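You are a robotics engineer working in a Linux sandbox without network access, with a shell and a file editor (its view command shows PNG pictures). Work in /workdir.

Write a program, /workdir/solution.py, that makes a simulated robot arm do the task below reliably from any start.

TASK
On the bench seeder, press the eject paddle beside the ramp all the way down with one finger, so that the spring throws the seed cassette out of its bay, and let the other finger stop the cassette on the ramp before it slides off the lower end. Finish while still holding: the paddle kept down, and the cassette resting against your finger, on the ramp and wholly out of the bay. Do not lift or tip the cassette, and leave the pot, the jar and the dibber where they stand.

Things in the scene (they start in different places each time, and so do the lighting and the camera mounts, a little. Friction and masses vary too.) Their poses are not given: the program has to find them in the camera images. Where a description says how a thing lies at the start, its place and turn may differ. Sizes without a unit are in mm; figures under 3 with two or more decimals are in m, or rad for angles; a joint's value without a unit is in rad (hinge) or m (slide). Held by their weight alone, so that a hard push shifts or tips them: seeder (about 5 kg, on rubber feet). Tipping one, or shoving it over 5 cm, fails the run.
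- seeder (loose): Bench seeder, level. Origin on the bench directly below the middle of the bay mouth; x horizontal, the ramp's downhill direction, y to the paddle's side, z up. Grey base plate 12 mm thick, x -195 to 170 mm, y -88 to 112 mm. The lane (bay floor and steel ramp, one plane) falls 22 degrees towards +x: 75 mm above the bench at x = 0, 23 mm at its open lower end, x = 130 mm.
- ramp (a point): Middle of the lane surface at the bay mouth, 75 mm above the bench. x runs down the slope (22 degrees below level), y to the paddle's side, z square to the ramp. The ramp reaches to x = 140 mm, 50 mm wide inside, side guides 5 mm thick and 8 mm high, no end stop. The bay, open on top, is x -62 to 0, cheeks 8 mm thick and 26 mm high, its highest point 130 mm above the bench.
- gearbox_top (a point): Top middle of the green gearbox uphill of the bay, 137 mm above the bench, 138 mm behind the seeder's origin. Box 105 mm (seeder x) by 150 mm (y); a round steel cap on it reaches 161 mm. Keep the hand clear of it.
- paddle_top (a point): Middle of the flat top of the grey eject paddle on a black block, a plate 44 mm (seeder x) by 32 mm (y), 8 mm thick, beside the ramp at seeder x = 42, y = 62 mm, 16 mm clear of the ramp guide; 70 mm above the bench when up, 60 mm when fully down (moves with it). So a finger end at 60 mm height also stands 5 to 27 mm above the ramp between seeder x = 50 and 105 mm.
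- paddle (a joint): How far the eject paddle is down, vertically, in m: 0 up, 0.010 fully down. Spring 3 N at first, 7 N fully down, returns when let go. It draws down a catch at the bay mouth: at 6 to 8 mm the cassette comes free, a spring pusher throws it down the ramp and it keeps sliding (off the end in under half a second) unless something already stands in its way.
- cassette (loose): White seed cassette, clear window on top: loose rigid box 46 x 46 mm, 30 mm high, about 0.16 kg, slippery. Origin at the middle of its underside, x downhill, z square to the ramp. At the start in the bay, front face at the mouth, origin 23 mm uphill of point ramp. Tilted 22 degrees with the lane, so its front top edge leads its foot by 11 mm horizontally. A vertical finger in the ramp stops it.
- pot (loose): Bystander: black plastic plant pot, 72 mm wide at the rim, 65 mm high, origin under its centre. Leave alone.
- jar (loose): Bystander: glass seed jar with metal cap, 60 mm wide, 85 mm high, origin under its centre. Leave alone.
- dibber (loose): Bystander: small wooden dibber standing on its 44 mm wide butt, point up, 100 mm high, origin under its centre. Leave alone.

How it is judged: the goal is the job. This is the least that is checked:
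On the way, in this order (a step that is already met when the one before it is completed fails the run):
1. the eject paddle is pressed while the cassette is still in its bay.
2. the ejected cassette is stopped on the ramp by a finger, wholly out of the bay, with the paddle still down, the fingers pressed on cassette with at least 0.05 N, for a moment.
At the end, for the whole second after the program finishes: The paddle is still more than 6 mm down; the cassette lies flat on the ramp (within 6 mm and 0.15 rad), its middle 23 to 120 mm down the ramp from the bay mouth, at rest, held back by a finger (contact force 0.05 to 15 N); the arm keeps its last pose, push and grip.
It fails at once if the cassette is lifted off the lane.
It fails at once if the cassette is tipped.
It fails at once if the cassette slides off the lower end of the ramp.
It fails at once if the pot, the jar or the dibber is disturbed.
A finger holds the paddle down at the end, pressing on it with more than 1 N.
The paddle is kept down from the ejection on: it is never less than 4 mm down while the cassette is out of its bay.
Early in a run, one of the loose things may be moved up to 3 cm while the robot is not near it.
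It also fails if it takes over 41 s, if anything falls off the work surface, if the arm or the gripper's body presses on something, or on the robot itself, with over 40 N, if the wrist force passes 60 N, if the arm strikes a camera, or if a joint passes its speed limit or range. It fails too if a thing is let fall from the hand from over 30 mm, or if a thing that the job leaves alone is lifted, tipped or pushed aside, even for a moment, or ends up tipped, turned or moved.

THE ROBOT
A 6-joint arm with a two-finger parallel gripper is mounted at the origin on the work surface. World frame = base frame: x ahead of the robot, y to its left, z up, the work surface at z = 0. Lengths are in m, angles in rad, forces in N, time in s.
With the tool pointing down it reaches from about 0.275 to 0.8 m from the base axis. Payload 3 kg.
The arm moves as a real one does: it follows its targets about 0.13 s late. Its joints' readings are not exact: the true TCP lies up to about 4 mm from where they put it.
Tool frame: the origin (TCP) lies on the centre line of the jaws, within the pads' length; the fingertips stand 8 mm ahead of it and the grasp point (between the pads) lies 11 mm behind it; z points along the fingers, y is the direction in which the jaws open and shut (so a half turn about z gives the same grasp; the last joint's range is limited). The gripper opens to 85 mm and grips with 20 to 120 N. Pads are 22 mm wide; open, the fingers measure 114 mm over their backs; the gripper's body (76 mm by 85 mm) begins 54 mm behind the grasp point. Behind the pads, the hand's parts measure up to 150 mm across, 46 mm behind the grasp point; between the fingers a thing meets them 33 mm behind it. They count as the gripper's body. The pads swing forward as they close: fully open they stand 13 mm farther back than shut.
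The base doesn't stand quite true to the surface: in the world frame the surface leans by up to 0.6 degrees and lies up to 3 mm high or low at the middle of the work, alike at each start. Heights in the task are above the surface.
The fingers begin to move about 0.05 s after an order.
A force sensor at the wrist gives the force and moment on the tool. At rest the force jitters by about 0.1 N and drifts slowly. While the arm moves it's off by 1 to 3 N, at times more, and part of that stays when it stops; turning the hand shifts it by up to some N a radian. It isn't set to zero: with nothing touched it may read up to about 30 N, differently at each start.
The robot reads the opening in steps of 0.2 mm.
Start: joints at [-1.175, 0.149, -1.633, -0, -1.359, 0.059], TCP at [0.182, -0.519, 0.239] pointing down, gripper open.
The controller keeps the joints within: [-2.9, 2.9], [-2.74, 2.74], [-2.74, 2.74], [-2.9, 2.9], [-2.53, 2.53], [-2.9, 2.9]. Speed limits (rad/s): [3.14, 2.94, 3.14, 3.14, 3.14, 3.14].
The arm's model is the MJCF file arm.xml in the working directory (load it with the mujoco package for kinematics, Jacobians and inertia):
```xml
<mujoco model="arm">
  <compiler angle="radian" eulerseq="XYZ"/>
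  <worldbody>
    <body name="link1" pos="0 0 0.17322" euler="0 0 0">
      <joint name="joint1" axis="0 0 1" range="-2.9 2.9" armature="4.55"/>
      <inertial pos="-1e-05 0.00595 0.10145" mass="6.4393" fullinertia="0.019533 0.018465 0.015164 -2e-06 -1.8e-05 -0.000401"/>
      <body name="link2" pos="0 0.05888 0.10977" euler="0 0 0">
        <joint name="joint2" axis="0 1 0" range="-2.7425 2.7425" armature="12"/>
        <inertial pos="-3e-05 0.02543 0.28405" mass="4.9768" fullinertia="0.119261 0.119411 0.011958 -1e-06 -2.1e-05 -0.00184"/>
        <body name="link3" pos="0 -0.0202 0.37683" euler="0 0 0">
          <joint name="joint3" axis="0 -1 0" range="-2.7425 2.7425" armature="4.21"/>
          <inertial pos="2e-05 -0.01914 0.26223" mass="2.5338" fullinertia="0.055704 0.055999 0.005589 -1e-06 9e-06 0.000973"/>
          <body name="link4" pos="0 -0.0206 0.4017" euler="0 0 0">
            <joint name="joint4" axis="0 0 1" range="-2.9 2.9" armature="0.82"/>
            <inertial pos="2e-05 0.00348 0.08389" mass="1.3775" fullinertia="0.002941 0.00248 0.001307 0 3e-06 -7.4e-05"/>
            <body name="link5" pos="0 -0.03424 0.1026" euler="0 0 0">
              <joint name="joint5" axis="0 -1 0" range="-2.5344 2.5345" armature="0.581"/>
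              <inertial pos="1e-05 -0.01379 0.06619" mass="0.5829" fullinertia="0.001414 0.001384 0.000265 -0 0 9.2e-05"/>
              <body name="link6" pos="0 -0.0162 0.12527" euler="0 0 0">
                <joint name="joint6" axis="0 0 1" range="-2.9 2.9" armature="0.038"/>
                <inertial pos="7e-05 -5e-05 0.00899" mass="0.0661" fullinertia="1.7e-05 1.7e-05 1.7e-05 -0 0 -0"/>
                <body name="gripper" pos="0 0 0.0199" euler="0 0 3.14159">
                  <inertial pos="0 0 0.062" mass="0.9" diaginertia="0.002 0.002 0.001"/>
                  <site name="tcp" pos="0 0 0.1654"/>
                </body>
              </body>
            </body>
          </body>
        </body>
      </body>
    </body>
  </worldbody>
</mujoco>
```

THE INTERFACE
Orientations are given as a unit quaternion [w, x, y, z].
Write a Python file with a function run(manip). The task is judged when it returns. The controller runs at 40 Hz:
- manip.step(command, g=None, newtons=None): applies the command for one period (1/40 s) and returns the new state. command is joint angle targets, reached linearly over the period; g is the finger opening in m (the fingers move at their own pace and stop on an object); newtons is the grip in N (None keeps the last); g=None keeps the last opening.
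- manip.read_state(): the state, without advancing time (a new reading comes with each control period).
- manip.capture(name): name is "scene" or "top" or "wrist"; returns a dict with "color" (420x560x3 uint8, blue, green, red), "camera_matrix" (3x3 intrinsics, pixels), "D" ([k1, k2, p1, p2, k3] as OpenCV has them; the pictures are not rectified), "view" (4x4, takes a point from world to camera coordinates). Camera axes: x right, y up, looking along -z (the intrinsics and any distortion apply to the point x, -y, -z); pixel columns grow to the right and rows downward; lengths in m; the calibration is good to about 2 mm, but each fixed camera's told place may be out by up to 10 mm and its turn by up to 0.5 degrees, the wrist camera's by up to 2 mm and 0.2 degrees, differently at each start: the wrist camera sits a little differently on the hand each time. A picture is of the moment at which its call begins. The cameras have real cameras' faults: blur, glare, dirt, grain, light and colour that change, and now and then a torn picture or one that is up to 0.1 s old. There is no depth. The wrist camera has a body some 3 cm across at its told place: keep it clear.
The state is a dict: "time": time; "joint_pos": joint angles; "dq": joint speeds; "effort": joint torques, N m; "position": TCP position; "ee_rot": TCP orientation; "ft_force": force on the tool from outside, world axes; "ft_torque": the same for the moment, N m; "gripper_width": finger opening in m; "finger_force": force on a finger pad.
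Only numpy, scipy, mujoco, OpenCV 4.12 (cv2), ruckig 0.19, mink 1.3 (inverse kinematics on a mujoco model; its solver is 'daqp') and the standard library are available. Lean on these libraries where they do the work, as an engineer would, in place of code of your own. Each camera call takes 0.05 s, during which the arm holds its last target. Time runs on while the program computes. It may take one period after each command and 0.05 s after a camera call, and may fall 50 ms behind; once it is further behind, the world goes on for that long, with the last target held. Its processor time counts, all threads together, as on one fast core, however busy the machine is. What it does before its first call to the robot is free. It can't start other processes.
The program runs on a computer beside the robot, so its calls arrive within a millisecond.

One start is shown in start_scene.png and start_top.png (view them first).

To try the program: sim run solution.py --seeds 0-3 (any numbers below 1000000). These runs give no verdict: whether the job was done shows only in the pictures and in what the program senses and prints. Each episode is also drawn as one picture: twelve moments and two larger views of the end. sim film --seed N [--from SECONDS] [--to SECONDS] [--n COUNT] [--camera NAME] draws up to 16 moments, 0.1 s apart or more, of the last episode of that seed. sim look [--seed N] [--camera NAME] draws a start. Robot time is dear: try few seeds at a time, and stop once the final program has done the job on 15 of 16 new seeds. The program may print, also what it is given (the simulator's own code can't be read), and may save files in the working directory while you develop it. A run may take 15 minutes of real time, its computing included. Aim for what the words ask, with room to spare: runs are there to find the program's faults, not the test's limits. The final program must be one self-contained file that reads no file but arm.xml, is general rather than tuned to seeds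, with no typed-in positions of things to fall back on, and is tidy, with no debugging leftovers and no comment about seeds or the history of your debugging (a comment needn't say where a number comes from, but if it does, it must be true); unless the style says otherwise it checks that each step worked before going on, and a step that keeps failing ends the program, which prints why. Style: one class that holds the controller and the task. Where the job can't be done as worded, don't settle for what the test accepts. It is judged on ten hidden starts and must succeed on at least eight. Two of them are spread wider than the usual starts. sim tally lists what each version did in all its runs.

View /workdir/start_scene.png

View /workdir/start_top.png

```bash
cd /workdir; ls -la; cat arm.xml | head -5; sim --help; sim run --help; sim look --help; sim film --help; nproc; python -V
```

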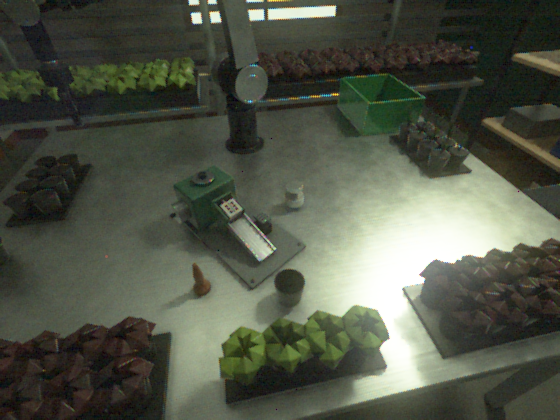

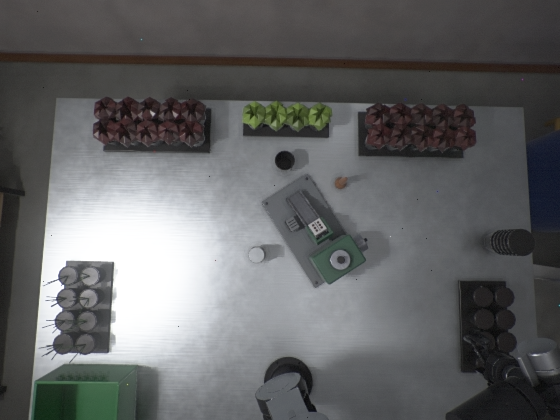

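```text
total 632
drwxr-xr-x  3 agent agent   4096 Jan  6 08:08 .
drwxr-xr-x 23 root  root    4096 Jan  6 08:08 ..
-rw-r--r--  1 agent agent   2088 Jan  1  1970 arm.xml
drwxr-xr-x  2 agent agent   4096 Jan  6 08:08 pics
-rw-r--r--  1 agent agent 353640 Jan  1  1970 start_scene.png
-rw-r--r--  1 agent agent 271526 Jan  1  1970 start_top.png
<mujoco model="arm">
  <compiler angle="radian" eulerseq="XYZ"/>
  <worldbody>
    <body name="link1" pos="0 0 0.17322" euler="0 0 0">
      <joint name="joint1" axis="0 0 1" range="-2.9 2.9" armature="4.55"/>
usage: sim [-h] {run,look,film,tally} ...

positional arguments:
  {run,look,film,tally}

options:
  -h, --help            show this help message and exit
usage: sim run [-h] [--seeds SEEDS] [--film] program

positional arguments:
  program

options:
  -h, --help     show this help message and exit
  --seeds SEEDS
  --film
usage: sim look [-h] [--seed SEED] [--camera CAMERA]

options:
  -h, --help       show this help message and exit
  --seed SEED
  --camera CAMERA
usage: sim film [-h] [--seed SEED] [--from START] [--to STOP] [--n N]
                [--camera CAMERA]

options:
  -h, --help       show this help message and exit
  --seed SEED
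  --from START
  --to STOP
  --n N
  --camera CAMERA
4
Python 3.13.15
```

```bash
cd /workdir; for s in 1 2; do sim look --seed $s; done; sim look --seed 1 --camera wrist; ls pics; sim tally; python -c "
import cv2
for n,b in (('scene',(150,140,330,320)),('top',(230,140,400,310))):
    i=cv2.imread(f'start_{n}.png')[b[1]:b[3],b[0]:b[2]]
    cv2.imwrite(f'/tmp/{n}.png',cv2.resize(i,None,fx=5,fy=5,interpolation=cv2.INTER_CUBIC))
"
```

View /tmp/scene.png

View /tmp/top.png

```text
picture: /workdir/pics/look_1.png
picture: /workdir/pics/look_2.png
picture: /workdir/pics/look_3.png
look_1.png
look_2.png
look_3.png
no runs yet
```

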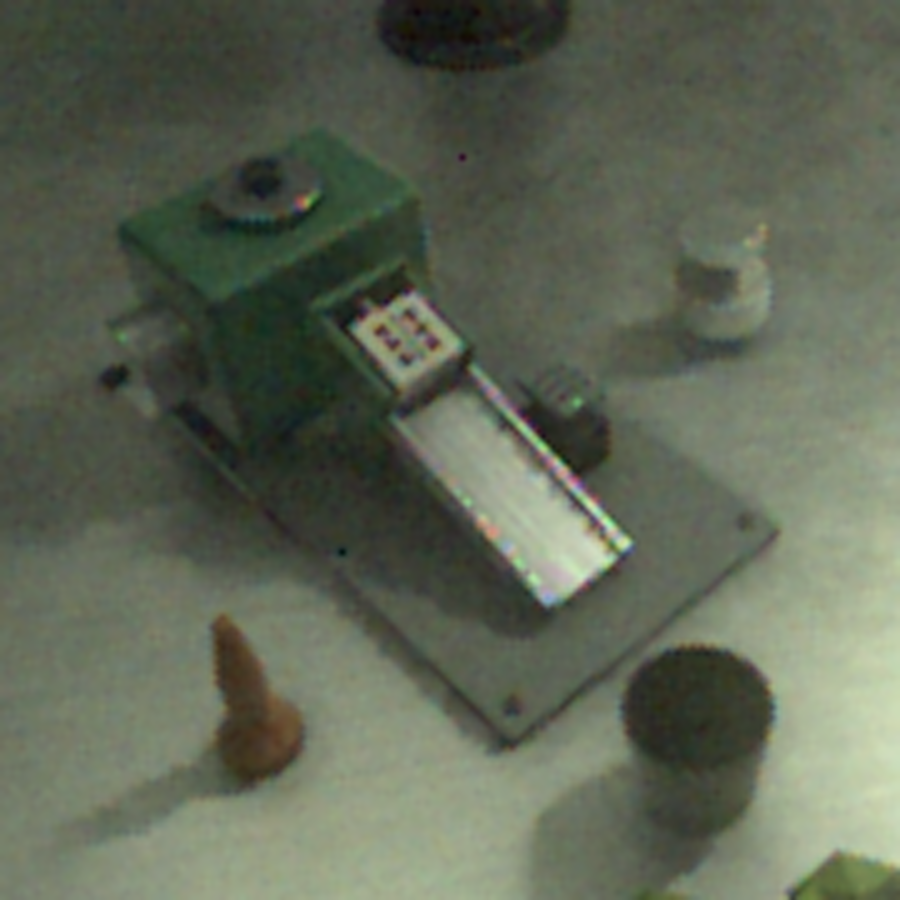

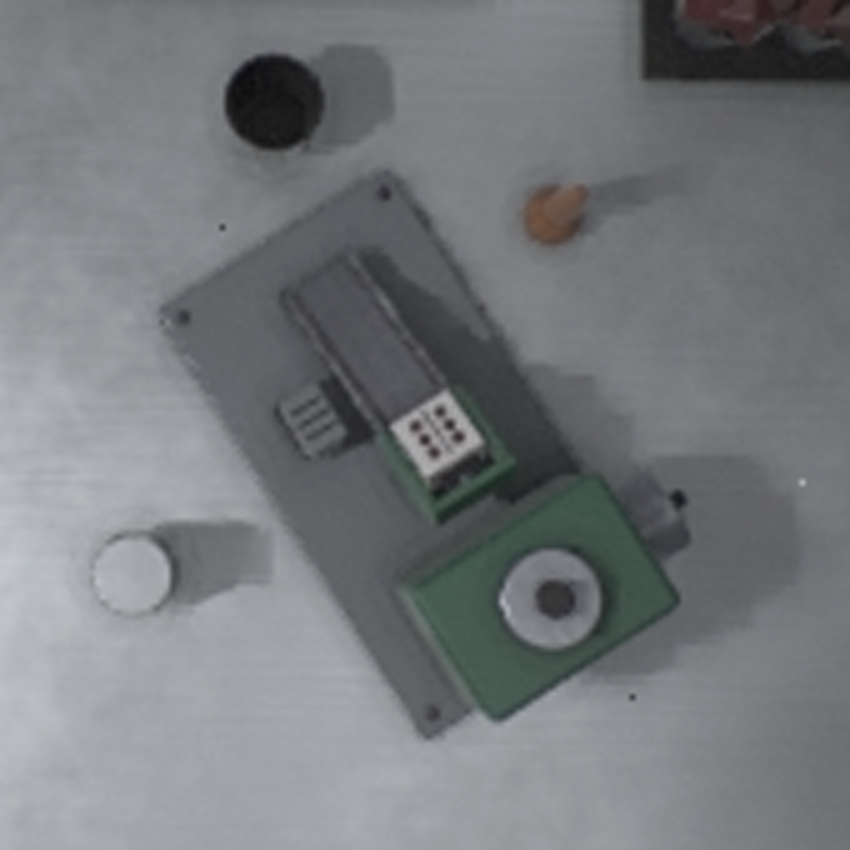

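View /workdir/pics/look_1.png

View /workdir/pics/look_2.png

View /workdir/pics/look_3.png

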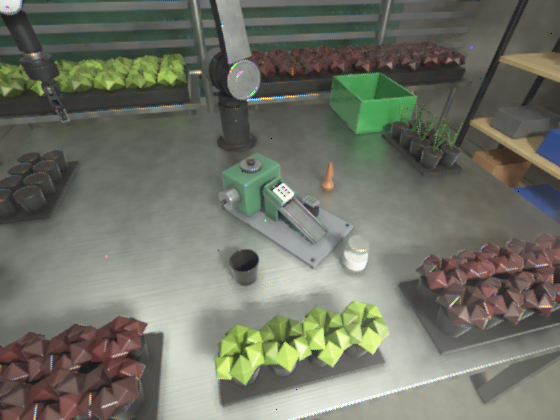

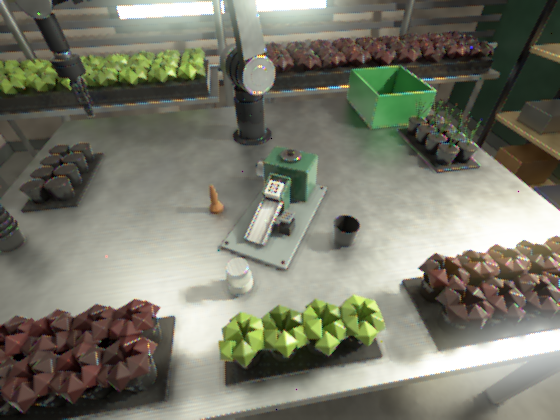

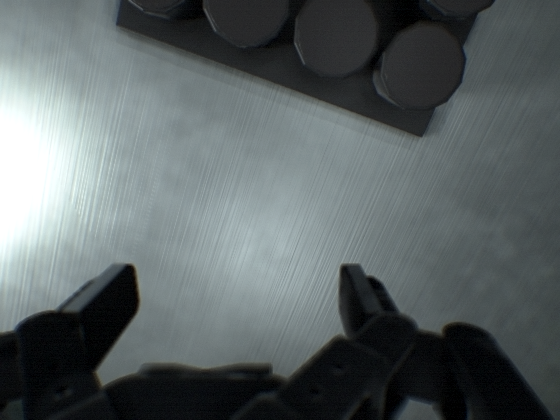

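```bash
cd /workdir; mkdir -p data; cat > probe0.py <<'E'
import pickle, numpy as np, os
def run(manip):
    s=manip.read_state(); d={'state':s}
    for n in ('top','scene','wrist'): d[n]=manip.capture(n)
    k=len(os.listdir('data'))
    pickle.dump(d,open(f'data/p0_{k}.pkl','wb'))
    np.set_printoptions(precision=4,suppress=True)
    print(s)
    for n in ('top','scene','wrist'):
        print(n,d[n]['camera_matrix'],d[n]['D'],np.linalg.inv(d[n]['view']),sep='\n')
E
sim run probe0.py --seeds 1; ls data pics
```

```text
seed 1: ran (1.45 s)
  peaks (forces smoothed over 0.04 s; joint_speed as a share of its limit): {'wrist_N': 0.02, 'joint_speed': 0.0}
  printed:
    {'time': 0.0, 'joint_pos': array([-1.1751,  0.1496, -1.6335,  0.0001, -1.3595,  0.0589]), 'dq': array([-0.0004,  0.0005, -0.002 , -0.0003,  0.0025,  0.0019]), 'effort': array([  0.1227, -34.6434,  20.1506,  -0.7173,   0.0178,   0.0309]), 'position': array([ 0.1817, -0.5189,  0.2387]), 'ee_rot': array([-0.0003,  0.8156, -0.5786, -0.0004]), 'ft_force': array([ 0.7462, -4.8865, -2.1997]), 'ft_torque': array([0.0176, 0.0018, 0.011 ]), 'finger_force': 0.0, 'gripper_width': 0.08532300000000001}
    top
    [[342.3963   0.     277.0238]
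     [  0.     341.8975 207.4262]
     [  0.       0.       1.    ]]
    [-0.0538  0.0624  0.0001  0.0006 -0.0206]
    [[-0.02    0.9957 -0.0906  0.4827]
     [-0.9998 -0.0199  0.0015  0.0542]
     [-0.0003  0.0906  0.9959  1.2622]
     [ 0.      0.      0.      1.    ]]
    scene
    [[290.6167   0.     279.5   ]
     [  0.     290.6167 209.5   ]
     [  0.       0.       1.    ]]
    [0.0016 0.     0.     0.     0.    ]
    [[ 0.2222 -0.6496  0.7271  1.1543]
     [ 0.975   0.1445 -0.1689 -0.0761]
     [ 0.0047  0.7465  0.6654  0.6132]
     [ 0.      0.      0.      1.    ]]
    wrist
    [[343.3938   0.     282.1425]
     [  0.     342.9213 208.2925]
     [  0.       0.       1.    ]]
    [-0.0554  0.0626 -0.0004  0.0016 -0.0214]
    [[-0.9438  0.3179  0.0906  0.1881]
     [-0.3306 -0.908  -0.2574 -0.5889]
     [ 0.0004 -0.2728  0.9621  0.374 ]
     [ 0.      0.      0.      1.    ]]
1 run
data:
p0_0.pkl

pics:
look_1.png
look_2.png
look_3.png
```

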